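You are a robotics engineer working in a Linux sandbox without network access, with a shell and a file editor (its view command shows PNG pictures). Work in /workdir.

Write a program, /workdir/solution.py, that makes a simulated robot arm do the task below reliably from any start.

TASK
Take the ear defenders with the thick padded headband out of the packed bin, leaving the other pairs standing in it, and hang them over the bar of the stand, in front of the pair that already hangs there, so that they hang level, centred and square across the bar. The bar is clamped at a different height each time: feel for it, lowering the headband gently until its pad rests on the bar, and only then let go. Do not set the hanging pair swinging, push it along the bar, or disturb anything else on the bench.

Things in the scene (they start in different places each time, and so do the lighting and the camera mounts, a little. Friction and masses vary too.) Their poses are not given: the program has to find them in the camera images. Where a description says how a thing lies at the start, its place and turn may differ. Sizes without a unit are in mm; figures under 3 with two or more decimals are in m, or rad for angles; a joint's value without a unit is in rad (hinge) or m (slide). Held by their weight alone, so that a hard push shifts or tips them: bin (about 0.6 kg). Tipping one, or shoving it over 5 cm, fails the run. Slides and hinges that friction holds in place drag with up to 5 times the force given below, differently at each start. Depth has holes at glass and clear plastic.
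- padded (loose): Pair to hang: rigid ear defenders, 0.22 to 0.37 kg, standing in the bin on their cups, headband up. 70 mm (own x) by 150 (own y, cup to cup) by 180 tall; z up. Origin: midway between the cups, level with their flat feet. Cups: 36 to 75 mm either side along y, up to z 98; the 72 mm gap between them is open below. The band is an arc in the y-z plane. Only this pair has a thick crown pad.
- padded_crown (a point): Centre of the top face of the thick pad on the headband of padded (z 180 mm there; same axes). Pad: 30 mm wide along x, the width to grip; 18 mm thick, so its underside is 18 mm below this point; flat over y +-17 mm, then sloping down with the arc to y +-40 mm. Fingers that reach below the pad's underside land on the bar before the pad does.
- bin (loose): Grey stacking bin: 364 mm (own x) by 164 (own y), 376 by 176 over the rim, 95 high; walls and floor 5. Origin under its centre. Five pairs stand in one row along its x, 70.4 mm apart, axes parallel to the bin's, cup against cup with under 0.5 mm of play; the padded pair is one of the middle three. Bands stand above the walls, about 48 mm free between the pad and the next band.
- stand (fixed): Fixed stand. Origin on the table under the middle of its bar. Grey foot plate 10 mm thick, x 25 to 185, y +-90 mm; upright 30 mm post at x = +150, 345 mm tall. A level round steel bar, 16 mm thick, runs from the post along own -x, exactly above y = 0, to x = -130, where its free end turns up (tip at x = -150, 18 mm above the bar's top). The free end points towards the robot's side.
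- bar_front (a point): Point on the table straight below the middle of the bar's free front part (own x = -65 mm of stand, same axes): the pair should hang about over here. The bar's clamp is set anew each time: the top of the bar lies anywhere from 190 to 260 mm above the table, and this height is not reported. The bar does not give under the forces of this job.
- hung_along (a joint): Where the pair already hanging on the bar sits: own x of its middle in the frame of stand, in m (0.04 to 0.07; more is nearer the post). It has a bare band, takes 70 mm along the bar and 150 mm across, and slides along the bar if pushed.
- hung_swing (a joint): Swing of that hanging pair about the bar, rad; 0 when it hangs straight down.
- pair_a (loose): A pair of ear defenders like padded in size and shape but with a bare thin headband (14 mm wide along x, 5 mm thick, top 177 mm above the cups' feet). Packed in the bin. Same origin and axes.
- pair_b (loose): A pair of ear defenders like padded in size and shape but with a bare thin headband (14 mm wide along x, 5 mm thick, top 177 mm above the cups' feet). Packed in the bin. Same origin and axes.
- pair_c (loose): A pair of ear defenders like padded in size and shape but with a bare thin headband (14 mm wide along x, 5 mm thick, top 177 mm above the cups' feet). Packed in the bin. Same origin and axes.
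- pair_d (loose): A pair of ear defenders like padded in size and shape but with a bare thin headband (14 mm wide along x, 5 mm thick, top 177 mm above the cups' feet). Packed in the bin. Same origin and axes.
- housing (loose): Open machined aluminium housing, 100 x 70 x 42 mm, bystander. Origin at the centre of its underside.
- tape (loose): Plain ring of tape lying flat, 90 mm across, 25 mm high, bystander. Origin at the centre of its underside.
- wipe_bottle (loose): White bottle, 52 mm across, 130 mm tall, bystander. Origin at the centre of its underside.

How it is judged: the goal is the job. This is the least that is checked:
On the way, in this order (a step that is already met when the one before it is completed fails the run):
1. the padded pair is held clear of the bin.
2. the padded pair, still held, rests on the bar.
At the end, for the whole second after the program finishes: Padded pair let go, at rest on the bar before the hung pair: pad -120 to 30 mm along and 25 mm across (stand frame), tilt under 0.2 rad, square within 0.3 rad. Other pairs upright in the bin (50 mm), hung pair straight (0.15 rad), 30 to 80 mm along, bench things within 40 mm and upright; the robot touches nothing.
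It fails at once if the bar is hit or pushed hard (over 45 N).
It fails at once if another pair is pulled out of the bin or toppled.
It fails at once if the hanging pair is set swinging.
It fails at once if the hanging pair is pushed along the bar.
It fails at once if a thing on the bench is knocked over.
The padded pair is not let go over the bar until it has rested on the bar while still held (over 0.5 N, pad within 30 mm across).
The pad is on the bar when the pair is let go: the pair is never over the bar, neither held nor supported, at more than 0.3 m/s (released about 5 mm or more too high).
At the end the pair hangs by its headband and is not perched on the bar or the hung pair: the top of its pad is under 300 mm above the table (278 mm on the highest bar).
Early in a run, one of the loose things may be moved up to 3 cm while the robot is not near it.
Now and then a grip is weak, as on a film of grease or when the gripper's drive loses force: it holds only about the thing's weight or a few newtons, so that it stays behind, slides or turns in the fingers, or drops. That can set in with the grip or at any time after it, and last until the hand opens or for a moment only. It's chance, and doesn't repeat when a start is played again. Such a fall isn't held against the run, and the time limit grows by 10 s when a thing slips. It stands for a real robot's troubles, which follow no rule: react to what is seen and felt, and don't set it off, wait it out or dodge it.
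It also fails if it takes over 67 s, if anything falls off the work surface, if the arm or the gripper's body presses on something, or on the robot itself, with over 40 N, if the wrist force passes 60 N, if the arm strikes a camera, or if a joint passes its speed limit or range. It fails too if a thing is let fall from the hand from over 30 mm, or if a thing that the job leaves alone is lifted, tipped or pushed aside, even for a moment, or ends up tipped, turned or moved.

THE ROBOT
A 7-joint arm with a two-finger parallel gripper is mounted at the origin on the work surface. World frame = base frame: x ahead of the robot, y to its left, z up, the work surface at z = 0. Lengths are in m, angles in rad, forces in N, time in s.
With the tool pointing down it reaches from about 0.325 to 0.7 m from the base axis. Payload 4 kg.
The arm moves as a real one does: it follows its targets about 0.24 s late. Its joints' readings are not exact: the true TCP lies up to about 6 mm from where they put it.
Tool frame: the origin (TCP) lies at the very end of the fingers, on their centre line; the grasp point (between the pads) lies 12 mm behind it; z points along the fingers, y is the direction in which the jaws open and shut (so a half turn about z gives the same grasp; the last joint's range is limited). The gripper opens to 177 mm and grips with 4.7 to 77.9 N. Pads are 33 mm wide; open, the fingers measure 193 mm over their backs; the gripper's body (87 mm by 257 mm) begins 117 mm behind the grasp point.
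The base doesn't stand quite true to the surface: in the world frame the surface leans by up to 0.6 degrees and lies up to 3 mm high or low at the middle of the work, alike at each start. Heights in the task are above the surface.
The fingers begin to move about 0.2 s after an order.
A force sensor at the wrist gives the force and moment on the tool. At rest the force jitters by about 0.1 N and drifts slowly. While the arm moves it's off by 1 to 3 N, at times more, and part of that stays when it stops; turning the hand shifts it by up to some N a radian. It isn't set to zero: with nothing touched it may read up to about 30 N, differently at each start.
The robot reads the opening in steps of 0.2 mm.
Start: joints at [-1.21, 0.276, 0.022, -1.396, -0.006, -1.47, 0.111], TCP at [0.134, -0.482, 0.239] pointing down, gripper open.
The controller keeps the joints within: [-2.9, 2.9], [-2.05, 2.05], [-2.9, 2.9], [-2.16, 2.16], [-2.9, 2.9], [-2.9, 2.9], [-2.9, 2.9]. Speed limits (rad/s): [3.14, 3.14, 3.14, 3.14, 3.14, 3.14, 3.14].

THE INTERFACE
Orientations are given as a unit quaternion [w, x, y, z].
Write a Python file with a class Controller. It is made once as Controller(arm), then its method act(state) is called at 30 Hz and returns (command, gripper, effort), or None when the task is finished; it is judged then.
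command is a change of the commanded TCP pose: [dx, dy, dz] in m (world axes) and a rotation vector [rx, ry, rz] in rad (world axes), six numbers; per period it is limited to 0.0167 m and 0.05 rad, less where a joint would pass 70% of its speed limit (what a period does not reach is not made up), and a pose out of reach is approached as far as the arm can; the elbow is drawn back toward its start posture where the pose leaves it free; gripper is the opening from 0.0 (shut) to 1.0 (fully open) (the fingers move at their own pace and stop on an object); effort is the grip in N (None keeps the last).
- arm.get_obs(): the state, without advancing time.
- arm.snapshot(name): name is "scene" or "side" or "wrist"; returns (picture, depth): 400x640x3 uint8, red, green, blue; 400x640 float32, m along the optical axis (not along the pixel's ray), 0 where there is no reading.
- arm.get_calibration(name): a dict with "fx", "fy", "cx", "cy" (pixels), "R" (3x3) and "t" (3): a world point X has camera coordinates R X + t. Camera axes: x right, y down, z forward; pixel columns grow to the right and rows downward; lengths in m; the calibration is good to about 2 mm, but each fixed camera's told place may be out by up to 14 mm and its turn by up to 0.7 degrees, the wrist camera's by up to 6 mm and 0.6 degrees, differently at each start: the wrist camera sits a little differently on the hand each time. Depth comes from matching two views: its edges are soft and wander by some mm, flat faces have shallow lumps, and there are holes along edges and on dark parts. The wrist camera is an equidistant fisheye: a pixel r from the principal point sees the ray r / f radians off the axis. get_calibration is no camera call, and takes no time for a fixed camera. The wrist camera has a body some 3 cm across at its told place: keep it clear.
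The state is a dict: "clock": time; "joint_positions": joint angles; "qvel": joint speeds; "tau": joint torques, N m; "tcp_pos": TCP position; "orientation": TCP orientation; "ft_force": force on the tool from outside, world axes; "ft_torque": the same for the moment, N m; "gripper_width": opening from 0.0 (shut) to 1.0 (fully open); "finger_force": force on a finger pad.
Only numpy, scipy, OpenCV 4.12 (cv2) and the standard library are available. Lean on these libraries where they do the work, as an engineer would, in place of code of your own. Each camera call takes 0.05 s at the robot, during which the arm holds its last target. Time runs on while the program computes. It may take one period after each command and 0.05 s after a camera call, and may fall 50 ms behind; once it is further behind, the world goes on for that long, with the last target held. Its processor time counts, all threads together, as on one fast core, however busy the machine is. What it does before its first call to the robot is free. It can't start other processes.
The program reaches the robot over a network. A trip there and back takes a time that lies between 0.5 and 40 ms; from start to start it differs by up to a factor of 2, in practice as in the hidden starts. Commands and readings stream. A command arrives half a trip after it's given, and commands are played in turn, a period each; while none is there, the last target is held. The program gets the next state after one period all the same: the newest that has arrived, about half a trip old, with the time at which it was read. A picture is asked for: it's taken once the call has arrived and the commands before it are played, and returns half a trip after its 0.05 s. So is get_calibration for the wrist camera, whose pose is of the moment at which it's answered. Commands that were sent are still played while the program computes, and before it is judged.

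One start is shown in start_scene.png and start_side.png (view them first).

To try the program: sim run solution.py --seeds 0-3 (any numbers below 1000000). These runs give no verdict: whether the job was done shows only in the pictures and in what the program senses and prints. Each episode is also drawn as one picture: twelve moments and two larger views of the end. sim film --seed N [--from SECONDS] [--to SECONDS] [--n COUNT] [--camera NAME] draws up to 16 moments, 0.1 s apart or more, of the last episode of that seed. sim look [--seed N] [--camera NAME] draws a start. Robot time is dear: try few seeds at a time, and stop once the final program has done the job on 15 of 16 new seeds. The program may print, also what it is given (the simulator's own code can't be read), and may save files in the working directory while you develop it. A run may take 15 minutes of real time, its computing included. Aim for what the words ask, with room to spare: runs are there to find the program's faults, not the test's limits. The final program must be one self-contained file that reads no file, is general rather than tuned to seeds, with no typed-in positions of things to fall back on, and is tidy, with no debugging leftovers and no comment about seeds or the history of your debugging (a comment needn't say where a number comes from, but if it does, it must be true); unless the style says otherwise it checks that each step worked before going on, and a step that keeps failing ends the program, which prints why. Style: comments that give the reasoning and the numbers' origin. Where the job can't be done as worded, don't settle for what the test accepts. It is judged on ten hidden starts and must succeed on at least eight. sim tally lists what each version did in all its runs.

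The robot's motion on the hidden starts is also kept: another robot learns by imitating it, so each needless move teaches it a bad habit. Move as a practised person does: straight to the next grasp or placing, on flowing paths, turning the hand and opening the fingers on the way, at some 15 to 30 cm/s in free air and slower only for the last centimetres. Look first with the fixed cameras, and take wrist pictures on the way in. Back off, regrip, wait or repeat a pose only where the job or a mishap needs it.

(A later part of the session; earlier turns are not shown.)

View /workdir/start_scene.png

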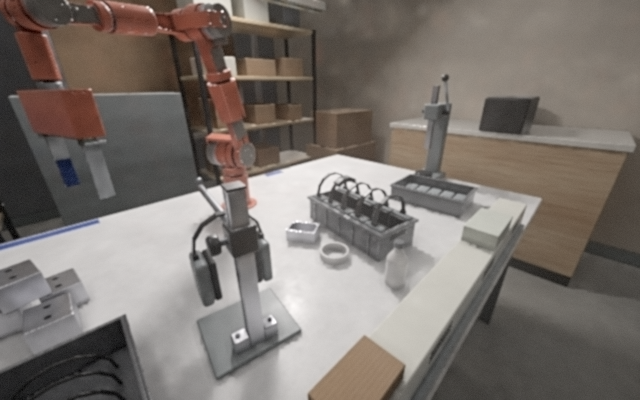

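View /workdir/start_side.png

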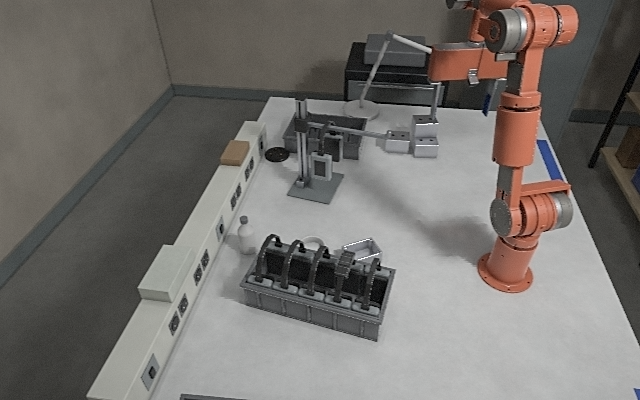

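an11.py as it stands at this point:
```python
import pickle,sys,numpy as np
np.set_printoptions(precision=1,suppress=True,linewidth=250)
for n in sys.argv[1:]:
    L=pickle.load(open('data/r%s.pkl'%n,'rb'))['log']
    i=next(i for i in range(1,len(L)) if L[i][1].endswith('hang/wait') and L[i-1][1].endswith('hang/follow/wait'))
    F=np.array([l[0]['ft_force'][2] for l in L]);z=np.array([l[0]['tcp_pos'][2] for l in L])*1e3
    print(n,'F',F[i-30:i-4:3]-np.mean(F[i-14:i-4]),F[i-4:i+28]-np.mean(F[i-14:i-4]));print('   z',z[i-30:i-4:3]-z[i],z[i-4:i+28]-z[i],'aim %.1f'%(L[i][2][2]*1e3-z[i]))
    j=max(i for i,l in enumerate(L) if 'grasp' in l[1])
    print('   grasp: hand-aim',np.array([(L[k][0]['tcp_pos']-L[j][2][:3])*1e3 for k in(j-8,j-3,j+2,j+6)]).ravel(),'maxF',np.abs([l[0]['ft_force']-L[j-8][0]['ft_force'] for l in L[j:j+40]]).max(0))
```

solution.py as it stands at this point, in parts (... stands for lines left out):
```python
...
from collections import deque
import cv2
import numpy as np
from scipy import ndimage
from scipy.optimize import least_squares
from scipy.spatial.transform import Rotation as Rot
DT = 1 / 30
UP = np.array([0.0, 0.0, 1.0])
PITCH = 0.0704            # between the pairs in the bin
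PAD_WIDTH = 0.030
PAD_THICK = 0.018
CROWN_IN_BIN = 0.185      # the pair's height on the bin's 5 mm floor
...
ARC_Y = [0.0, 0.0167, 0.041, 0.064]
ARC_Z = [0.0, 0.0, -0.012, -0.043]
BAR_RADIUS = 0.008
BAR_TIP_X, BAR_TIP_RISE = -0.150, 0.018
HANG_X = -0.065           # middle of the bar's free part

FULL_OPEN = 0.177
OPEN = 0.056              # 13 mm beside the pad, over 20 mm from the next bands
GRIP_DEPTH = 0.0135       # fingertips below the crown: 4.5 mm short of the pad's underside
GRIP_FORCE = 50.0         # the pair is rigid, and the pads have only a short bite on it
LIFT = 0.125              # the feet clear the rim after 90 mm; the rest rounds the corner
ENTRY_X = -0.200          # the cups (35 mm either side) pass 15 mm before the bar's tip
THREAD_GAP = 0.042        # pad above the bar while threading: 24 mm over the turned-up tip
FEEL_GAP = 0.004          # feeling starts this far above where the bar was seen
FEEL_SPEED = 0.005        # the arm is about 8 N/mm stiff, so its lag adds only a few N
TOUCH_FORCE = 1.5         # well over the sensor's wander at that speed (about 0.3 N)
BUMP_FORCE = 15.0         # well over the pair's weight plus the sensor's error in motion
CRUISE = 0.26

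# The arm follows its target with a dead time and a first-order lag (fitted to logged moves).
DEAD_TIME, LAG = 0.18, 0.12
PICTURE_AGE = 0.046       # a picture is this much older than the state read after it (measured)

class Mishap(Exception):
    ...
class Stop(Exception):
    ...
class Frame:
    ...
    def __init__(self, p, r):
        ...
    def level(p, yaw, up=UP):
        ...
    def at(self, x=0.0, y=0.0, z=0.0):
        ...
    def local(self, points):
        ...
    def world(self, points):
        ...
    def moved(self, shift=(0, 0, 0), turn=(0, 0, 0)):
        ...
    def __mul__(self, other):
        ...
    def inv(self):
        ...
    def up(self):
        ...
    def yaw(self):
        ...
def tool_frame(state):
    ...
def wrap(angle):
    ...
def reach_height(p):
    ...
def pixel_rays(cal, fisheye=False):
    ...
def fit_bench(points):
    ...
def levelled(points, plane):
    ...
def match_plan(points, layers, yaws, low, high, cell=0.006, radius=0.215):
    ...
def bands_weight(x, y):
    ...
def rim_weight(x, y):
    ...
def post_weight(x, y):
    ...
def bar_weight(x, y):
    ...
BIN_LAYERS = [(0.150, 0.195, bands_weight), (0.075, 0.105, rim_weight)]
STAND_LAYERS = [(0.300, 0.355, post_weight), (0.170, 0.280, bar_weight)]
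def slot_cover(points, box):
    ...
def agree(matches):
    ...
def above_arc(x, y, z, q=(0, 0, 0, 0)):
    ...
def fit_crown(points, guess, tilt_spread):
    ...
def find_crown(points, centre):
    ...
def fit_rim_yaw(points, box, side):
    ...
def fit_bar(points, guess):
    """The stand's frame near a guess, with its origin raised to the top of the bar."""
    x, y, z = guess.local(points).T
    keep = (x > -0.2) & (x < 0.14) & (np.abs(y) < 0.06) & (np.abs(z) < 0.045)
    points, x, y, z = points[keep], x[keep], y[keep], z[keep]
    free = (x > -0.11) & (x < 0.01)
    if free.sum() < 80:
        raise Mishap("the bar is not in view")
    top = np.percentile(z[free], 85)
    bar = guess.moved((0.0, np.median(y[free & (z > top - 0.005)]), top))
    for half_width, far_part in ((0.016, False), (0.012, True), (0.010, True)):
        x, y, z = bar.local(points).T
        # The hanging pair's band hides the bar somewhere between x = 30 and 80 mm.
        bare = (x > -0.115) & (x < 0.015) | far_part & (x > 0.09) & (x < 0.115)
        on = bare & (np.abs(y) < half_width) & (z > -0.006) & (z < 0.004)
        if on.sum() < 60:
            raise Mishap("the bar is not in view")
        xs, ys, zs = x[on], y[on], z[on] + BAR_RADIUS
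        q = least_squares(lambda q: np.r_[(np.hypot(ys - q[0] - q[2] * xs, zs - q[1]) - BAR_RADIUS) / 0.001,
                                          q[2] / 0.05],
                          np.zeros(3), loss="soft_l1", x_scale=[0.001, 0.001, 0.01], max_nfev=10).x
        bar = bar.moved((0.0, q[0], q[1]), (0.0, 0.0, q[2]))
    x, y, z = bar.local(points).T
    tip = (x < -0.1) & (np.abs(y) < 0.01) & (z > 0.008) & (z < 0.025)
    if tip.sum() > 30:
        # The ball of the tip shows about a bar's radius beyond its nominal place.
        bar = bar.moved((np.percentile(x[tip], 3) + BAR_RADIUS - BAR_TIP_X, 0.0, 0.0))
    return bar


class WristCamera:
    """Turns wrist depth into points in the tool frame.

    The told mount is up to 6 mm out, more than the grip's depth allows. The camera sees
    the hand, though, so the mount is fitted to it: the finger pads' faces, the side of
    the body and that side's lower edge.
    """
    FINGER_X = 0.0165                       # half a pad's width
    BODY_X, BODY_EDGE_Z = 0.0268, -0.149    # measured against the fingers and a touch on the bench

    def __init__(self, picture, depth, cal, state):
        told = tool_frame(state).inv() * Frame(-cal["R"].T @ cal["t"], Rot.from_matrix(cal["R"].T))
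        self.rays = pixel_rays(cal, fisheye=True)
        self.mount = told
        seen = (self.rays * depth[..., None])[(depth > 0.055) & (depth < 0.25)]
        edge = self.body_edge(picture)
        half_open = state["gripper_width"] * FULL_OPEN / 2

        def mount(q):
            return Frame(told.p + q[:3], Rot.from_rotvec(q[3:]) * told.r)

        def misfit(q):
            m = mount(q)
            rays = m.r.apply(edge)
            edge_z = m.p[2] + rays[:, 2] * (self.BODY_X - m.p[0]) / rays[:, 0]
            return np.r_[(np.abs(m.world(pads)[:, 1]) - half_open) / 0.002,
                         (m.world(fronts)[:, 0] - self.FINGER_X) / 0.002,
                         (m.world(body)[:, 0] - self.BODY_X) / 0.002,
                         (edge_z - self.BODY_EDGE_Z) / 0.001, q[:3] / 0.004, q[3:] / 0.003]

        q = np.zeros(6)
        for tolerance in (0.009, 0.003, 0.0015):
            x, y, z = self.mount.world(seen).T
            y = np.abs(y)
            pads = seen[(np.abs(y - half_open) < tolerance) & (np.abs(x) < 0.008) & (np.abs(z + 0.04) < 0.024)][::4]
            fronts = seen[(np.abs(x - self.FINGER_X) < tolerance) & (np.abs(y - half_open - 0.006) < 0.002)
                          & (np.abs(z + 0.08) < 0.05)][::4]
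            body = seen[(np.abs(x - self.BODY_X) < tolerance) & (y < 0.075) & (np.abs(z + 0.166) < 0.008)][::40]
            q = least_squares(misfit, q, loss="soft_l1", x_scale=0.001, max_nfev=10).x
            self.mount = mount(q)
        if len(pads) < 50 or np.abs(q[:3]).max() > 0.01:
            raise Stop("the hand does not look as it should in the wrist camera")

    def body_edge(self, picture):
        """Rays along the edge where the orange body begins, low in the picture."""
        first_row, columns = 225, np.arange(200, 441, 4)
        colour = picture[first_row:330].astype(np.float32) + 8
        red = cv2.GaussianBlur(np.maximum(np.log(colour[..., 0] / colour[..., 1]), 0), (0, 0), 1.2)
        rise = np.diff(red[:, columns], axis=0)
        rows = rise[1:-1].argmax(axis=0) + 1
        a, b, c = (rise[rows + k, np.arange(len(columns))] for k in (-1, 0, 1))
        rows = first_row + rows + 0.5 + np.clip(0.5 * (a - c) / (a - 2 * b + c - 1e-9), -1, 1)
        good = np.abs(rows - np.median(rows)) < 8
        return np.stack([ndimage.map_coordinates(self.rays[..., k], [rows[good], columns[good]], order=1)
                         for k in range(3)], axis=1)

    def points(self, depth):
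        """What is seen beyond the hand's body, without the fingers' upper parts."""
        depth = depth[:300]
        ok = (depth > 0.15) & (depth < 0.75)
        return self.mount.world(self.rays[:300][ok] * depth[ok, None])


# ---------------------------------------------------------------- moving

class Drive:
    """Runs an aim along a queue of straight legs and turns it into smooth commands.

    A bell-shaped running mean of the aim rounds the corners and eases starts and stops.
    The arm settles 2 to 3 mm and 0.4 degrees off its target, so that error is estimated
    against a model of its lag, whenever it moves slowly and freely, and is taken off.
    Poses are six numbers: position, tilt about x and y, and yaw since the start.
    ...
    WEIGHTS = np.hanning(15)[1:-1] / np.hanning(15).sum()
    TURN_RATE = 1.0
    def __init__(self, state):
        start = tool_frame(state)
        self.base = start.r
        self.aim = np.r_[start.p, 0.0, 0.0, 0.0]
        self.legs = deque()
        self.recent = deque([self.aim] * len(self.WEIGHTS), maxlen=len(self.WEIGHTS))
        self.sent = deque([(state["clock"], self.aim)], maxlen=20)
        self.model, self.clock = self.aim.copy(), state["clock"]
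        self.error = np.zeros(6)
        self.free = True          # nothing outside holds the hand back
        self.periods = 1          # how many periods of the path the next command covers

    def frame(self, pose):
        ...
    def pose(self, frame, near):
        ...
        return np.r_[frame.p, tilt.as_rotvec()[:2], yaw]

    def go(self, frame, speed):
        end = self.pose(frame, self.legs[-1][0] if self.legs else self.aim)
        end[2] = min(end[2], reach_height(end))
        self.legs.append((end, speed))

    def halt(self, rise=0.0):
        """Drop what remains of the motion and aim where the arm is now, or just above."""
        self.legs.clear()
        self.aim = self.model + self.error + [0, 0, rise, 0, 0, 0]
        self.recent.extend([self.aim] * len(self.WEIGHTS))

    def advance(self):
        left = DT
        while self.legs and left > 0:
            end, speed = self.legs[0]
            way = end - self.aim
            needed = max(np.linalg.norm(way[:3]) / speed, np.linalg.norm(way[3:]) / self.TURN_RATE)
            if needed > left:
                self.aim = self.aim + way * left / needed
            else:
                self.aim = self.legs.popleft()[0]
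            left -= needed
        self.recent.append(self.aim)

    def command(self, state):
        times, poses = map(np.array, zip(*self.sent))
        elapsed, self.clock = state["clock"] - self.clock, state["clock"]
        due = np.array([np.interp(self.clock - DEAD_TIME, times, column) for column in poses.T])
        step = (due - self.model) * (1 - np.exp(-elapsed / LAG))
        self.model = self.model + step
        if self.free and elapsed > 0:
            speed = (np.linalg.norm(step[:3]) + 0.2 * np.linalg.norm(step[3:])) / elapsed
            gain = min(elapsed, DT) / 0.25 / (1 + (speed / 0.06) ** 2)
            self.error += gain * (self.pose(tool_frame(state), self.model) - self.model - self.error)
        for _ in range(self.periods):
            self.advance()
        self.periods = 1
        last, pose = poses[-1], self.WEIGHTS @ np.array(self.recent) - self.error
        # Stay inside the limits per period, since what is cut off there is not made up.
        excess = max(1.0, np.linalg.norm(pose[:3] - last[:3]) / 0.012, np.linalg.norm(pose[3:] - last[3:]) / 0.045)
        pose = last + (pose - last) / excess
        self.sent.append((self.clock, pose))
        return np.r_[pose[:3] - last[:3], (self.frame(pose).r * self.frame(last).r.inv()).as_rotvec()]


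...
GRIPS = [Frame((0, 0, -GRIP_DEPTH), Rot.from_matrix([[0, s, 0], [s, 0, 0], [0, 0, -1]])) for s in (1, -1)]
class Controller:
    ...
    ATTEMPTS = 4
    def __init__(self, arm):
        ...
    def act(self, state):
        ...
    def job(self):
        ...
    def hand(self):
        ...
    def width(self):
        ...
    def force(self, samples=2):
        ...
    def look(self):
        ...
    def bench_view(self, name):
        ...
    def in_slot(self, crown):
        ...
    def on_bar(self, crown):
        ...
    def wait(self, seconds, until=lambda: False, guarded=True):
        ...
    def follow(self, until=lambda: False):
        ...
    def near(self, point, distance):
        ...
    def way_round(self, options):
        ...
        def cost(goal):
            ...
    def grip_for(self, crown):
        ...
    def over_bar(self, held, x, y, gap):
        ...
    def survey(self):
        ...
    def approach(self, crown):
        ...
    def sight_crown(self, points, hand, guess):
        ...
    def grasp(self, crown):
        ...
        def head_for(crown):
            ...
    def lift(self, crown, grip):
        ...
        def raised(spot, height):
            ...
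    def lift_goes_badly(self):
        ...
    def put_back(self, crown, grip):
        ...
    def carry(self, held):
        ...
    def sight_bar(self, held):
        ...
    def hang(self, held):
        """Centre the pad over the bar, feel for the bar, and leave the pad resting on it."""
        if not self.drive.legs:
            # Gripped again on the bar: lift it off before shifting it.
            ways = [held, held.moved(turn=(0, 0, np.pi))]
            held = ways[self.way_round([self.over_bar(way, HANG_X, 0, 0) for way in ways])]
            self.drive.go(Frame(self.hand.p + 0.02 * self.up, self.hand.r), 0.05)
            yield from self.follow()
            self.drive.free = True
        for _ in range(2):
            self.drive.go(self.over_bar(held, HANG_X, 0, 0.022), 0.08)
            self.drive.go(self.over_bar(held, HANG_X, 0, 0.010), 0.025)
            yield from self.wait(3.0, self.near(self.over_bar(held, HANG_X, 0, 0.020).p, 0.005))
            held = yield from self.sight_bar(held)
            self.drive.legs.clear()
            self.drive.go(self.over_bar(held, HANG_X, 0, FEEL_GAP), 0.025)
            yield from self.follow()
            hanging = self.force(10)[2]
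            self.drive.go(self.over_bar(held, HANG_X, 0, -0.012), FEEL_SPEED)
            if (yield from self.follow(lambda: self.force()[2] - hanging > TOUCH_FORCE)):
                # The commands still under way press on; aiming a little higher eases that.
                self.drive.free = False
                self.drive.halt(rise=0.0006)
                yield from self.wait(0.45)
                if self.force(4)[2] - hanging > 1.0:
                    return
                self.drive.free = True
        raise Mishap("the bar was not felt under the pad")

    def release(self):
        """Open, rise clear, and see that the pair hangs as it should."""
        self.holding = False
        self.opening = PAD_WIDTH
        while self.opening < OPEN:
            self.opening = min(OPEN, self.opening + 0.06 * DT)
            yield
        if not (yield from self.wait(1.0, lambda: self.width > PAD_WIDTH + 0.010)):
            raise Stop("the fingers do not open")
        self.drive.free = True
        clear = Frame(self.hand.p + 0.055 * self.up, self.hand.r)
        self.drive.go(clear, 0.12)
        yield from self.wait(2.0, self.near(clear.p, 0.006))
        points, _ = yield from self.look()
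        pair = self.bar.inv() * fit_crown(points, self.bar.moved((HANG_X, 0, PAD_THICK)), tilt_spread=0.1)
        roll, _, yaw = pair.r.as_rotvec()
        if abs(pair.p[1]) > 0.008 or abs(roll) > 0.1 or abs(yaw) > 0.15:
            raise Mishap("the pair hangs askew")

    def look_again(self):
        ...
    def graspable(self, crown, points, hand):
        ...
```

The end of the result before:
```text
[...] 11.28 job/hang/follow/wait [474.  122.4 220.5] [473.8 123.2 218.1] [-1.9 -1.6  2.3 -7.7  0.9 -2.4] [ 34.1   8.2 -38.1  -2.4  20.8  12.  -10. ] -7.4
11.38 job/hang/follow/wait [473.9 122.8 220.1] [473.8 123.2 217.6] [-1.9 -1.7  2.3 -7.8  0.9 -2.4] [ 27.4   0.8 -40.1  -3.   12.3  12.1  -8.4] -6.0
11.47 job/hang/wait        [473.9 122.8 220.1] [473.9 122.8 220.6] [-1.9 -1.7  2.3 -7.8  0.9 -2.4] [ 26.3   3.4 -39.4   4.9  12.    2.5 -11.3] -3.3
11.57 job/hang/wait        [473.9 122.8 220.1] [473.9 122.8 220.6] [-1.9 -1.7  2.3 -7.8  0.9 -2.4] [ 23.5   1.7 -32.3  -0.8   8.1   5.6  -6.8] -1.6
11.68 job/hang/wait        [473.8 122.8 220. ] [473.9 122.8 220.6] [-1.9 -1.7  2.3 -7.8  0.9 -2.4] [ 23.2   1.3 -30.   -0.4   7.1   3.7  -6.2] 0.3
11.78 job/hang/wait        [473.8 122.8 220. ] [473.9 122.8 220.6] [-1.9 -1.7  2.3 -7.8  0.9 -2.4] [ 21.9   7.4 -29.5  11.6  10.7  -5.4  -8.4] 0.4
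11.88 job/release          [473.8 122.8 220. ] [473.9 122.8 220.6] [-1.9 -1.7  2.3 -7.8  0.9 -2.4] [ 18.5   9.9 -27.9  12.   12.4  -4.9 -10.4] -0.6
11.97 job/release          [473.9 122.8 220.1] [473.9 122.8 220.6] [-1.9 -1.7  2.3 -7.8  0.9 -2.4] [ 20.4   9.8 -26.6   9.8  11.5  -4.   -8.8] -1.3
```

```bash
cd /workdir; python3 - <<'E'
s=open('solution.py').read()
def rep(a,b):
    global s
    assert s.count(a)==1,a
    s=s.replace(a,b)
rep('''    The arm settles 2 to 3 mm and 0.4 degrees off its target, so that error is estimated
    against a model of its lag, whenever it moves slowly and freely, and is taken off.
''','''    The arm settles 2 to 3 mm and 0.4 degrees off the summed commands. That error is
    measured against a model of its lag and taken off. It is a mean over about two seconds
    of slow, free motion, so as not to chase the joints' brief sticking when they reverse.
''')
rep('''        self.error = np.zeros(6)
''','''        self.error, self.evidence = np.zeros(6), 0.05
        self.under_way = self.clock + 1.0     # until then the joints may still stick at their start
''')
rep('''        if self.free and elapsed > 0:
''','''        if self.free and elapsed > 0 and self.clock > self.under_way:
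''')
rep('''            gain = min(elapsed, DT) / 0.25 / (1 + (speed / 0.06) ** 2)
            self.error += gain * (self.pose(tool_frame(state), self.model) - self.model - self.error)
''','''            weight = DT / (1 + (speed / 0.05) ** 2)
            self.evidence = min(self.evidence + weight, 2.0)
            seen = self.pose(tool_frame(state), self.model) - self.model
            self.error += weight / self.evidence * (seen - self.error)
''')
rep('''    def halt(self, rise=0.0):
        """Drop what remains of the motion and aim where the arm is now, or just above."""
        self.legs.clear()
        self.aim = self.model + self.error + [0, 0, rise, 0, 0, 0]
''','''    def halt(self, ceiling=np.inf):
        """Drop what remains of the motion and aim where the arm is due now, up to a height."""
        self.legs.clear()
        self.aim = self.model + self.error
        self.aim[2] = min(self.aim[2], ceiling)
''')
a=s.index("            hanging = self.force(10)[2]");b=s.index('        raise Mishap("the bar was not felt')
s=s[:a]+'''            if (yield from self.feel(self.over_bar(held, HANG_X, 0, -0.012))):
                return
'''+s[b:]
rep('''    def release(self):''','''    def feel(self, lowest):
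        """Creep down until the bar bears the pad and goes on bearing it with the arm still."""
        hanging = self.force(10)[2]
        for _ in range(4):
            self.drive.go(lowest, FEEL_SPEED)
            if not (yield from self.follow(lambda: self.force()[2] - hanging > TOUCH_FORCE)):
                break
            self.drive.free = False
            self.drive.halt(ceiling=self.hand.p[2])
            yield from self.wait(0.4)
            if self.force(4)[2] - hanging > TOUCH_FORCE:
                return True
        self.drive.free = True
        return False

    def release(self):''')
open('solution.py','w').write(s)
E
sed -i "s#'hang/wait'#'feel/wait'#; s#'hang/follow/wait'#'feel/follow/wait'#" an11.py
cat solution.py dev_tail.py > dev.py; sim run dev.py --seeds 10-17 | grep -v drawn | tee out.txt; python3 an11.py $(grep -o 'log [0-9]*' out.txt | cut -c5-)
```

```text
seed 10: ran (18.24 s, 0.39 s of it while the program computed)
  peaks (forces smoothed over 0.04 s; joint_speed as a share of its limit): {'wrist_N': 11.29, 'joint_speed': 0.33}
  printed:
    4.46 crown [627.8 228.  184.3] yaw -142.0 hand [-9.  6. 94.] guess [-2.  1. -0.] [0.01 0.  ]
    5.42 crown [627.4 228.4 184.4] yaw -140.0 hand [-1.  6. 22.] guess [ 0. -0. -0.] [0.01 0.  ]
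    11.22 bar d [ 1.7 -5.2  0.5] dyaw -40 held [ -0.9   0.  -15.8] roll 0.003 hand [-207.   25.   46.] h 0.198
    12.89 bar d [ 1.6 -0.5  0.3] dyaw 1 held [ -0.9   0.  -15.8] roll 0.002 hand [-67.  -0.  22.] h 0.198
    the pair hangs on the bar
    END [-64.3  -1.2  18.2  21.4   8.    5.1] rolls [26. 10.  7. 13. 15. 34. 36. 30.]
    log 23286 q6 1.89 q7 2.28 weak [] 0
seed 11: ran (17.16 s, 0.16 s of it while the program computed)
  peaks (forces smoothed over 0.04 s; joint_speed as a share of its limit): {'wrist_N': 6.06, 'joint_speed': 0.27}
  printed:
    4.22 crown [528.1 268.5 184.2] yaw -192.3 hand [ -5. -12.  94.] guess [-0.  3. -1.] [0.02 0.  ]
    5.14 crown [528.4 269.  184.3] yaw -193.4 hand [-0.  1. 23.] guess [-0. -1. -0.] [0.02 0.  ]
    10.25 bar d [-1.9 10.8 -1.8] dyaw -40 held [ -1.    0.  -16.1] roll 0.008 hand [-204.    9.   48.] h 0.218
    11.93 bar d [1.3 0.2 1.8] dyaw -7 held [ -1.1   0.  -16. ] roll 0.006 hand [-66.  -1.  20.] h 0.220
    the pair hangs on the bar
    END [-65.4  -0.4  18.3   7.4   3.8  -5.8] rolls [ 8.  2. -1.  9. 14.  9. 10.  8.]
    log 23288 q6 1.73 q7 2.46 weak [] 0
seed 12: ran (20.57 s, 0.64 s of it while the program computed)
  peaks (forces smoothed over 0.04 s; joint_speed as a share of its limit): {'wrist_N': 8.48, 'joint_speed': 0.25}
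  printed:
    2.73 crown [ 555.7 -325.9  183.6] yaw -130.0 hand [-6.  2. 93.] guess [-1.  1.  1.] [ 0.01 -0.  ]
    3.62 crown [ 556.  -325.4  183.9] yaw -136.5 hand [ 2.  3. 24.] guess [-0. -0. -0.] [ 0.01 -0.  ]
    attempt 1: the grip went weak or the pair snagged on the way out of its slot
    6.52 crown [ 555.5 -325.7  183.7] yaw -136.1 hand [ 0.  2. 36.] guess [ 0. -0. -0.] [ 0.01 -0.  ]
    7.41 crown [ 555.8 -325.9  183.3] yaw -135.1 hand [-1. -1. 25.] guess [-0.  0.  0.] [ 0.01 -0.  ]
    13.24 bar d [ 6.7 -5.6  6.6] dyaw -21 held [  0.1   0.  -14.1] roll 0.004 hand [-210.  -23.   40.] h 0.247
    14.94 bar d [ 1.6 -0.1  0.2] dyaw 2 held [  0.   0. -14.] roll 0.004 hand [-67.  -1.  24.] h 0.247
    the pair hangs on the bar
    END [-64.9  -0.4  18.    3.2  -3.1   9.3] rolls [ 7.  4. -1.  0.  3.  4.  7.  1.]
    log 23292 q6 1.84 q7 2.45 weak [(5.0833, 'job/lift/follow/wait', 21.43621265888214)] 2
seed 13: ran (16.43 s, 0.17 s of it while the program computed)
  peaks (forces smoothed over 0.04 s; joint_speed as a share of its limit): {'wrist_N': 7.14, 'joint_speed': 0.24}
  printed:
    2.76 crown [ 559.8 -270.8  181.8] yaw -98.1 hand [-18.   1.  94.] guess [-0. -1.  0.] [ 0.02 -0.  ]
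    3.69 crown [ 560.7 -270.6  182.1] yaw -98.3 hand [-3.  1. 23.] guess [-1. -0. -0.] [ 0.02 -0.  ]
    9.26 bar d [16.2 -3.3  4.1] dyaw 2 held [  0.1   0.  -14.1] roll 0.007 hand [-217.  -23.   43.] h 0.226
    11.02 bar d [ 1.6 -0.1  1.9] dyaw -2 held [  0.    0.  -13.9] roll 0.007 hand [-68.  -0.  22.] h 0.228
    the pair hangs on the bar
    END [-66.1  -0.6  17.8   0.3  -3.8  -8.1] rolls [-0. -1. -1.  4.  1.  1.  1. -1.]
    log 23294 q6 1.80 q7 2.49 weak [] 0
seed 14: ran (16.22 s, 0.62 s of it while the program computed)
  peaks (forces smoothed over 0.04 s; joint_speed as a share of its limit): {'wrist_N': 9.35, 'joint_speed': 0.2}
  printed:
    2.71 crown [ 516.8 -286.5  181.4] yaw 142.8 hand [-12.  -2.  95.] guess [-0.  3. -1.] [ 0.01 -0.  ]
    3.64 crown [ 517.  -286.5  181.3] yaw 141.3 hand [-1.  0. 24.] guess [-0.  0.  0.] [ 0.01 -0.  ]
    8.95 bar d [ 9.4 -4.4  4.6] dyaw 9 held [ -0.2   0.  -15. ] roll 0.002 hand [-213.  -22.   42.] h 0.253
    10.75 bar d [-0.3  0.   0.8] dyaw 0 held [ -0.3   0.  -14.9] roll -0.002 hand [-65.  -0.  22.] h 0.254
    the pair hangs on the bar
    END [-65.1  -0.6  18.1  -0.1  -0.2  -0.2] rolls [ 2. -4.  2. -2. -1.  1. -1.  0.]
    log 25911 q6 1.70 q7 2.06 weak [] 0
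seed 15: ran (17.51 s, 0.22 s of it while the program computed)
  peaks (forces smoothed over 0.04 s; joint_speed as a share of its limit): {'wrist_N': 4.26, 'joint_speed': 0.29}
  printed:
    4.38 crown [465.4 340.8 186.6] yaw -183.1 hand [-9. -8. 90.] guess [ 4. -0.  0.] [0.01 0.  ]
    5.24 crown [465.7 340.7 186.7] yaw -185.1 hand [-2.  2. 23.] guess [-0. -0. -0.] [0.01 0.  ]
    10.57 bar d [10.5  5.6  0.5] dyaw -64 held [ -1.2   0.  -15.2] roll 0.009 hand [-217.   11.   47.] h 0.206
    12.31 bar d [0.9 0.4 0.3] dyaw 1 held [ -1.4   0.  -15.2] roll 0.006 hand [-66.  -1.  23.] h 0.207
    the pair hangs on the bar
    END [-64.8  -0.3  18.4   8.7  10.1  -0.4] rolls [14.  2. -3.  5.  5. 16. 17. 13.]
    log 26110 q6 1.70 q7 2.69 weak [] 0
seed 16: ran (17.08 s, 0.39 s of it while the program computed)
  peaks (forces smoothed over 0.04 s; joint_speed as a share of its limit): {'wrist_N': 6.57, 'joint_speed': 0.3}
  printed:
    3.12 crown [ 628.9 -205.4  183.6] yaw -63.3 hand [-5. -5. 94.] guess [2. 3. 1.] [ 0.02 -0.  ]
    4.09 crown [ 630.3 -204.8  183.1] yaw -62.0 hand [ 0.  0. 23.] guess [-1. -1.  0.] [ 0.02 -0.  ]
    9.72 bar d [ 1.2 -5.   4. ] dyaw -1 held [ -0.6   0.  -11.1] roll -0.003 hand [-202.  -19.   42.] h 0.195
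    11.57 bar d [ 1.4 -0.1  1.5] dyaw -0 held [ -0.9   0.  -11. ] roll -0.008 hand [-67.  -1.  24.] h 0.196
    the pair hangs on the bar
    END [-65.7  -0.7  17.9  -1.   11.   -1.4] rolls [-4.  3. -0.  4.  4. -7. -6. -1.]
    log 26570 q6 1.92 q7 2.16 weak [(8.625, 'job/carry/follow/wait', 24.903843998908997)] 2
seed 17: ran (17.01 s, 0.46 s of it while the program computed)
  peaks (forces smoothed over 0.04 s; joint_speed as a share of its limit): {'wrist_N': 4.96, 'joint_speed': 0.28}
  printed:
    3.89 crown [438.2 195.4 184.4] yaw -57.8 hand [-8. -9. 92.] guess [ 5.  0. -1.] [0.02 0.  ]
    4.79 crown [438.7 195.4 184.8] yaw -57.8 hand [-1.  2. 22.] guess [-0. -0. -0.] [0.02 0.  ]
    10.11 bar d [ 6.8 11.1 -3.2] dyaw -65 held [ -0.5   0.  -15.9] roll 0.004 hand [-213.    3.   51.] h 0.209
    11.92 bar d [1.3 0.4 1.7] dyaw -0 held [ -0.3   0.  -15.8] roll 0.006 hand [-66.  -1.  21.] h 0.211
    the pair hangs on the bar
    END [-65.6  -0.   18.2   6.9  -0.6   1.8] rolls [13.  7. -1.  7.  3.  3. 14.  9.]
    log 27205 q6 1.62 q7 2.28 weak [] 0
8 run
23286 F [ 0.  -0.4 -0.4 -0.1 -0.  -0.  -0.  -0.1  0.1] [ 0.1  0.  -0.   1.5  2.5  4.2  5.7  7.   8.   8.7  9.2  9.6 10.1 10.3 10.5 11.1 10.8 10.8 11.6 12.2 12.9 13.3 13.7  3.9  1.3  1.7  3.3  2.1  2.   2.6  2.3  2.3]
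   z [11.5  9.   6.8  4.9  3.6  2.7  2.1  1.4  0.9] [ 0.5  0.3  0.1  0.   0.  -0.  -0.1 -0.1 -0.1 -0.1 -0.1 -0.1 -0.1 -0.1 -0.1 -0.1 -0.1 -0.1 -0.1 -0.1 -0.2 -0.2 -0.2 -0.3 -1.2 -1.5 -1.3 -1.6 -1.7 -1.7 -1.8 -1.8] aim 0.0
   grasp: hand-aim [-0.6 -0.1 -0.1 -1.3 -0.4 -1.5 -0.8 -0.5 -1.9 -0.8 -0.3 -1.9] maxF [1.  1.  3.9]
23288 F [ 0.5  0.2  0.3  0.3  0.4  0.2 -0.3  0.   0.2] [-0.  -0.1  0.7  2.1  4.2  5.3  7.   8.4  9.6  9.5  9.7  9.5  9.6  9.6  9.6  9.5  9.6  9.6  9.6  9.6  9.6  9.6  9.6  9.4  3.6  2.7  3.9  3.4  3.3  3.3  3.4  3.6]
   z [13.2 10.5  8.1  6.1  4.5  3.3  2.5  1.7  1. ] [ 0.5  0.3  0.1  0.   0.  -0.  -0.1 -0.1 -0.1 -0.1 -0.1 -0.1 -0.1 -0.1 -0.1 -0.1 -0.1 -0.1 -0.1 -0.1 -0.1 -0.1 -0.1 -0.1 -0.6 -1.1 -1.1 -1.2 -1.3 -1.3 -1.3 -1.2] aim 0.0
   grasp: hand-aim [-0.3  0.3 -0.  -1.  -0.1 -1.1 -0.7 -0.4 -1.4 -0.7 -0.4 -1.4] maxF [1.7 0.5 4.6]
23292 F [-0.4 -0.   0.1 -0.1 -0.2 -0.3 -0.2  0.   0.2] [ 0.1  0.2  0.4  1.5  2.3  2.9  3.9  4.3  4.9  5.4  6.   6.7  7.4  8.   8.9  9.5 10.1 10.6 10.9 11.2 11.6 11.8 12.2  6.8  2.7  2.8  3.   3.2  3.1  3.   3.   2.9]
   z [7.7 5.7 4.4 3.5 2.8 2.2 1.7 1.2 0.7] [ 0.4  0.2  0.1  0.   0.  -0.  -0.  -0.  -0.  -0.1 -0.1 -0.1 -0.1 -0.1 -0.1 -0.1 -0.1 -0.1 -0.1 -0.1 -0.1 -0.1 -0.1 -0.2 -1.  -1.2 -1.2 -1.4 -1.5 -1.5 -1.6 -1.6] aim 0.0
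   grasp: hand-aim [-0.1  0.1  0.2 -0.1  0.  -0.3 -0.2  0.  -0.4 -0.2  0.1 -0.4] maxF [0.6 0.6 4.1]
23294 F [ 0.1 -0.  -0.   0.1  0.1 -0.1 -0.2  0.1  0.2] [-0.   0.1  1.5  1.6  2.6  3.2  4.   4.2  4.7  5.1  5.5  6.   6.4  7.1  7.6  8.2  8.8  9.3  9.6  9.8 10.1 10.3 10.4  5.9  2.8  2.8  3.3  3.3  3.5  3.3  3.4  3.2]
   z [7.  5.4 4.2 3.4 2.7 2.2 1.6 1.1 0.6] [ 0.3  0.1  0.   0.   0.  -0.  -0.  -0.  -0.  -0.  -0.1 -0.1 -0.1 -0.1 -0.1 -0.1 -0.1 -0.1 -0.1 -0.1 -0.1 -0.1 -0.1 -0.2 -0.9 -1.2 -1.2 -1.3 -1.4 -1.5 -1.5 -1.5] aim 0.0
   grasp: hand-aim [-0.4 -0.1  0.5 -0.3 -0.1  0.   0.5 -0.2 -0.2  0.5 -0.2 -0.2] maxF [2.  0.7 4.6]
25911 F [-0.   0.1  0.1  0.1  0.2  0.2  0.   0.  -0. ] [-0.1  0.   1.3  1.7  2.7  3.3  4.2  5.   5.7  6.4  7.2  8.   9.   9.8 10.4 10.9 11.4 11.9 12.4 12.9 12.5 12.5 12.4  3.5  2.9  3.4  3.1  3.2  3.4  3.4  3.   3.1]
   z [8.9 6.8 5.  3.7 2.9 2.2 1.6 1.1 0.6] [ 0.3  0.1  0.   0.   0.  -0.  -0.  -0.  -0.  -0.  -0.1 -0.1 -0.1 -0.1 -0.1 -0.1 -0.1 -0.1 -0.1 -0.1 -0.1 -0.1 -0.1 -0.5 -1.1 -1.2 -1.3 -1.4 -1.5 -1.6 -1.6 -1.6] aim 0.0
   grasp: hand-aim [-0.4 -0.1  0.4 -0.4 -0.1 -0.1 -0.5  0.  -0.4 -0.5  0.  -0.4] maxF [0.7 1.  4.7]
26110 F [ 0.   0.3 -0.4 -0.4 -0.4 -0.1  0.   0.3 -0.2] [-0.2 -0.3 -0.2  2.3  4.6  5.6  6.1  6.3  6.3  6.5  6.6  6.4  6.6  6.6  6.7  6.7  6.7  6.8  6.8  6.8  6.9  6.9  7.   3.6  2.3  2.3  2.8  2.8  2.8  2.8  2.7  2.8]
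   z [15.3 12.4  9.9  7.6  5.6  4.1  3.   2.   1.2] [ 0.7  0.4  0.1  0.   0.  -0.  -0.  -0.  -0.  -0.  -0.  -0.  -0.  -0.  -0.  -0.  -0.  -0.  -0.  -0.  -0.  -0.  -0.  -0.1 -0.5 -0.7 -0.7 -0.7 -0.8 -0.7 -0.7 -0.6] aim 0.0
   grasp: hand-aim [-0.7 -0.1  0.1 -1.6 -0.9 -1.3 -1.1 -1.  -1.3 -1.  -0.6 -1.2] maxF [0.9 1.4 4. ]
26570 F [ 0.5  0.2  0.3  0.3  0.4  0.1 -0.  -0.   0. ] [-0.   0.1  1.2  1.3  2.2  2.6  3.5  3.9  4.2  4.5  4.9  5.3  5.8  6.2  6.8  7.3  7.8  8.3  8.9  9.3  9.5  9.8 10.   6.3  3.3  2.8  3.2  3.2  3.   3.2  3.1  3.2]
   z [7.5 5.7 4.4 3.4 2.7 2.2 1.6 1.1 0.6] [ 0.3  0.1  0.   0.   0.  -0.  -0.  -0.  -0.  -0.1 -0.1 -0.1 -0.1 -0.1 -0.1 -0.1 -0.1 -0.1 -0.1 -0.1 -0.1 -0.1 -0.1 -0.2 -0.9 -1.3 -1.3 -1.4 -1.5 -1.5 -1.5 -1.5] aim 0.0
   grasp: hand-aim [-0.4 -0.1  0.2 -0.6  0.  -0.5  0.4 -0.1 -0.9  0.3 -0.1 -0.9] maxF [1.6 0.8 4.1]
27205 F [ 0.2  0.4 -0.   0.  -0.4 -0.2  0.1  0.1  0. ] [-0.1 -0.3 -0.   1.7  3.3  3.6  4.   4.4  4.5  4.9  5.1  5.3  5.5  5.7  5.8  5.9  6.1  6.2  6.5  6.6  6.7  7.   7.1  3.7  2.   1.6  2.5  1.8  2.   1.9  1.8  1.8]
   z [16.6 13.6 10.7  8.3  6.1  4.4  3.1  2.1  1.2] [ 0.7  0.4  0.1  0.   0.  -0.  -0.  -0.  -0.  -0.  -0.  -0.  -0.  -0.  -0.  -0.  -0.  -0.1 -0.1 -0.1 -0.1 -0.1 -0.1 -0.1 -0.7 -1.  -1.  -1.1 -1.1 -1.1 -1.1 -1. ] aim 0.0
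   grasp: hand-aim [-0.6  0.3 -0.4 -1.6 -0.4 -1.7 -0.4  0.2 -1.9 -0.1  0.9 -1.6] maxF [0.9 0.7 3.3]
```

```bash
cd /workdir; python3 - <<'E'
s=open('solution.py').read()
def rep(a,b):
    global s
    assert s.count(a)==1,a
    s=s.replace(a,b)
rep("GRIP_DEPTH = 0.0135       # fingertips below the crown: 4.5 mm short","GRIP_DEPTH = 0.013        # fingertips below the crown: 5 mm short")
rep("FEEL_GAP = 0.004 ","FEEL_GAP = 0.005 ")
rep("FEEL_SPEED = 0.005        # the arm is about 8 N/mm stiff, so its lag adds only a few N","FEEL_SPEED = 0.0045       # the arm is about 8 N/mm stiff and 0.3 s late: some 10 N at most")
rep("BUMP_FORCE =","REST_FORCE = 3.5          # about the pair's weight, so that letting go changes next to nothing\nBUMP_FORCE =")
a=s.index("    def feel(");b=s.index("    def release(")
s=s[:a]+'''    def feel(self, lowest):
        """Creep down until the bar bears the pad, then settle its load near the pair's weight."""
        hanging = self.force(10)[2]
        self.drive.go(lowest, FEEL_SPEED)
        if (yield from self.follow(lambda: self.force()[2] - hanging > TOUCH_FORCE)):
            self.drive.free = False
            self.drive.halt(ceiling=self.hand.p[2] + 0.0004)
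            steady = 0
            for _ in range(round(3.0 / DT)):
                load = self.force()[2] - hanging
                steady = steady + 1 if TOUCH_FORCE < load < 2 * REST_FORCE else 0
                if steady * DT > 0.35:
                    return True
                # 0.25 mm/s for each newton is slow enough to be stable with the arm's lag.
                self.drive.nudge(0.00025 * (load - REST_FORCE) * DT * self.up)
                yield from self.wait(DT)
        self.drive.free = True
        return False

'''+s[b:]
rep('''    def advance(self):''','''    def nudge(self, shift):
        """Shift a resting aim at once, without the smoothing's delay."""
        self.aim = self.aim + np.r_[shift, 0.0, 0.0, 0.0]
        self.recent.extend([self.aim] * len(self.WEIGHTS))

    def advance(self):''')
open('solution.py','w').write(s)
E
cat > inj_tail.py <<'E'

_Dev=Controller
class Controller(_Dev):
    n=-1
    def act(s,st):
        if s.n>=0 and s.n<9: st=dict(st,gripper_width=min(st['gripper_width'],PAD_WIDTH/FULL_OPEN))
        r=super().act(st)
        if r is None: return r
        if s.n<0 and s.holding:
            b=s.box.local(s.hand.p);c=s.bar.local(s.hand.p)
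            if eval(WHEN): s.n=0; print('inject',st['clock'],b.round(3),c.round(3))
        if s.n>=0:
            s.n+=1
            if s.n<6: return r[0],0.036/FULL_OPEN,r[2]
        return r
E
mk(){ cat solution.py dev_tail.py inj_tail.py > inj.py; echo "WHEN='$1'" >> inj.py; sim run inj.py --seeds $2 | grep -v -e '^[0-9] run'; }
mk 'b[2]>0.175' 20; mk 'abs(c[1])<0.22' 21; mk 'abs(c[1])<0.01 and c[0]>-0.075' 22
```

```text
seed 20: ran (20.87 s, 0.23 s of it while the program computed)
  peaks (forces smoothed over 0.04 s; joint_speed as a share of its limit): {'wrist_N': 6.35, 'joint_speed': 0.24}
  printed:
    2.29 crown [ 429.2 -241.8  183.5] yaw 0.7 hand [ -7. -13.  94.] guess [4. 2. 0.] [ 0.01 -0.01]
    3.23 crown [ 429.8 -242.   183.5] yaw 6.2 hand [ 0. -1. 24.] guess [-1.  0.  0.] [ 0.01 -0.01]
    inject 4.9917 [-0.074 -0.002  0.176] [-0.188 -0.454 -0.02 ]
    attempt 1: the pair slipped out of the fingers
    6.72 crown [ 428.9 -241.5  183.5] yaw 8.2 hand [ 1. -1. 36.] guess [-0. -0. -0.] [ 0.01 -0.01]
    7.56 crown [ 429.  -241.5  183.5] yaw 5.3 hand [ 0. -0. 24.] guess [-0. -0.  0.] [ 0.01 -0.01]
    12.59 bar d [0.8 2.1 3.7] dyaw -21 held [ -0.6   0.  -13.4] roll -0.004 hand [-204.  -28.   45.] h 0.200
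    14.26 bar d [-2.1  0.1  1. ] dyaw 2 held [ -0.4   0.  -13.3] roll -0.001 hand [-64.  -1.  23.] h 0.201
    the pair hangs on the bar
    END [-66.   -0.5  17.7  -5.8  -8.5   8.1] rolls [ -5.  -9. -11.  -5.  -5.  -4.  -1.  -6.]
    log 2589 q6 1.63 q7 2.03 weak [(5.225, 'job/lift/put_back/wait', 0.0)] 8
seed 20 drawn, picture: /workdir/pics/film_35_20.png
seed 21: ran (25.62 s, 0.72 s of it while the program computed)
  peaks (forces smoothed over 0.04 s; joint_speed as a share of its limit): {'wrist_N': 4.93, 'joint_speed': 0.34}
  printed:
    4.53 crown [603.1 319.  184.3] yaw -171.8 hand [-16.  -9.  93.] guess [ 1. -4. -0.] [0.02 0.  ]
    5.47 crown [603.7 319.  184. ] yaw -172.1 hand [-3.  1. 21.] guess [-1. -0.  0.] [0.02 0.  ]
    inject 9.675 [-0.002 -0.222  0.285] [-0.048  0.219  0.087]
    attempt 1: the pair slipped out of the fingers
    13.01 crown [421.8 131.6 194.5] yaw 2702.4 hand [ 22.  56. 105.] guess [0. 0. 0.] [0.18 0.31]
    14.30 crown [423.3 131.6 196. ] yaw 2681.4 hand [ 3.  4. 18.] guess [ 1.  0. -2.] [0.17 0.31]
    17.68 bar d [13.7  8.1 -0.8] dyaw -17 held [ -0.6   0.  -13.6] roll -0.001 hand [-215.   14.   49.] h 0.199
    19.46 bar d [1.8 0.9 1.2] dyaw 1 held [ -0.6   0.  -13.6] roll -0.002 hand [-66.  -1.  23.] h 0.200
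    the pair hangs on the bar
    END [-65.4  -0.6  18.5   9.5  10.4  10. ] rolls [ 7.  7.  6.  6. 16. 15. 10. 10.]
    log 3978 q6 1.98 q7 2.62 weak [(9.9083, 'job/carry/follow/wait', 11.632157179909086)] 8
seed 21 drawn, picture: /workdir/pics/film_36_21.png
seed 22: ran (22.1 s, 0.33 s of it while the program computed)
  peaks (forces smoothed over 0.04 s; joint_speed as a share of its limit): {'wrist_N': 6.74, 'joint_speed': 0.22}
  printed:
    2.92 crown [ 542.2 -121.7  184. ] yaw 55.3 hand [-18.  -2.  92.] guess [ 4. -1.  1.] [ 0.02 -0.  ]
    3.83 crown [ 543.3 -121.5  184.1] yaw 58.5 hand [-4.  1. 24.] guess [-1. -0. -0.] [ 0.02 -0.  ]
    8.87 bar d [11.1 -9.1  2.2] dyaw -11 held [ -0.5   0.  -13.9] roll 0.001 hand [-213.  -20.   46.] h 0.231
    inject 10.4 [-0.03   0.405  0.261] [-0.073 -0.001  0.03 ]
    10.60 bar d [2.3 0.8 1.5] dyaw 0 held [ -0.7   0.  -13.8] roll -0.000 hand [-69.  -2.  22.] h 0.232
    attempt 1: the pair slipped out of the fingers
    12.73 crown [517.  281.8 250.9] yaw -3003.1 hand [21. -3. 50.] guess [ 0. -0. -0.] [ 0.02 -0.01]
    13.75 crown [518.3 281.9 250.4] yaw -3044.9 hand [ 6. -1. 22.] guess [ 1. -0.  0.] [ 0.03 -0.04]
    16.15 bar d [-0.   0.1 -0.2] dyaw 1 held [ -1.1   0.  -13.3] roll -0.029 hand [-65.   1.  23.] h 0.232
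    the pair hangs on the bar
    END [-64.7  -0.8  17.9   3.3   3.4   8.2] rolls [10.  1. 11.  3. -2.  5.  2. -3.]
    log 5540 q6 1.74 q7 2.22 weak [(10.6333, 'job/hang/follow/wait', 0.0)] 10
seed 22 drawn, picture: /workdir/pics/film_37_22.png
```

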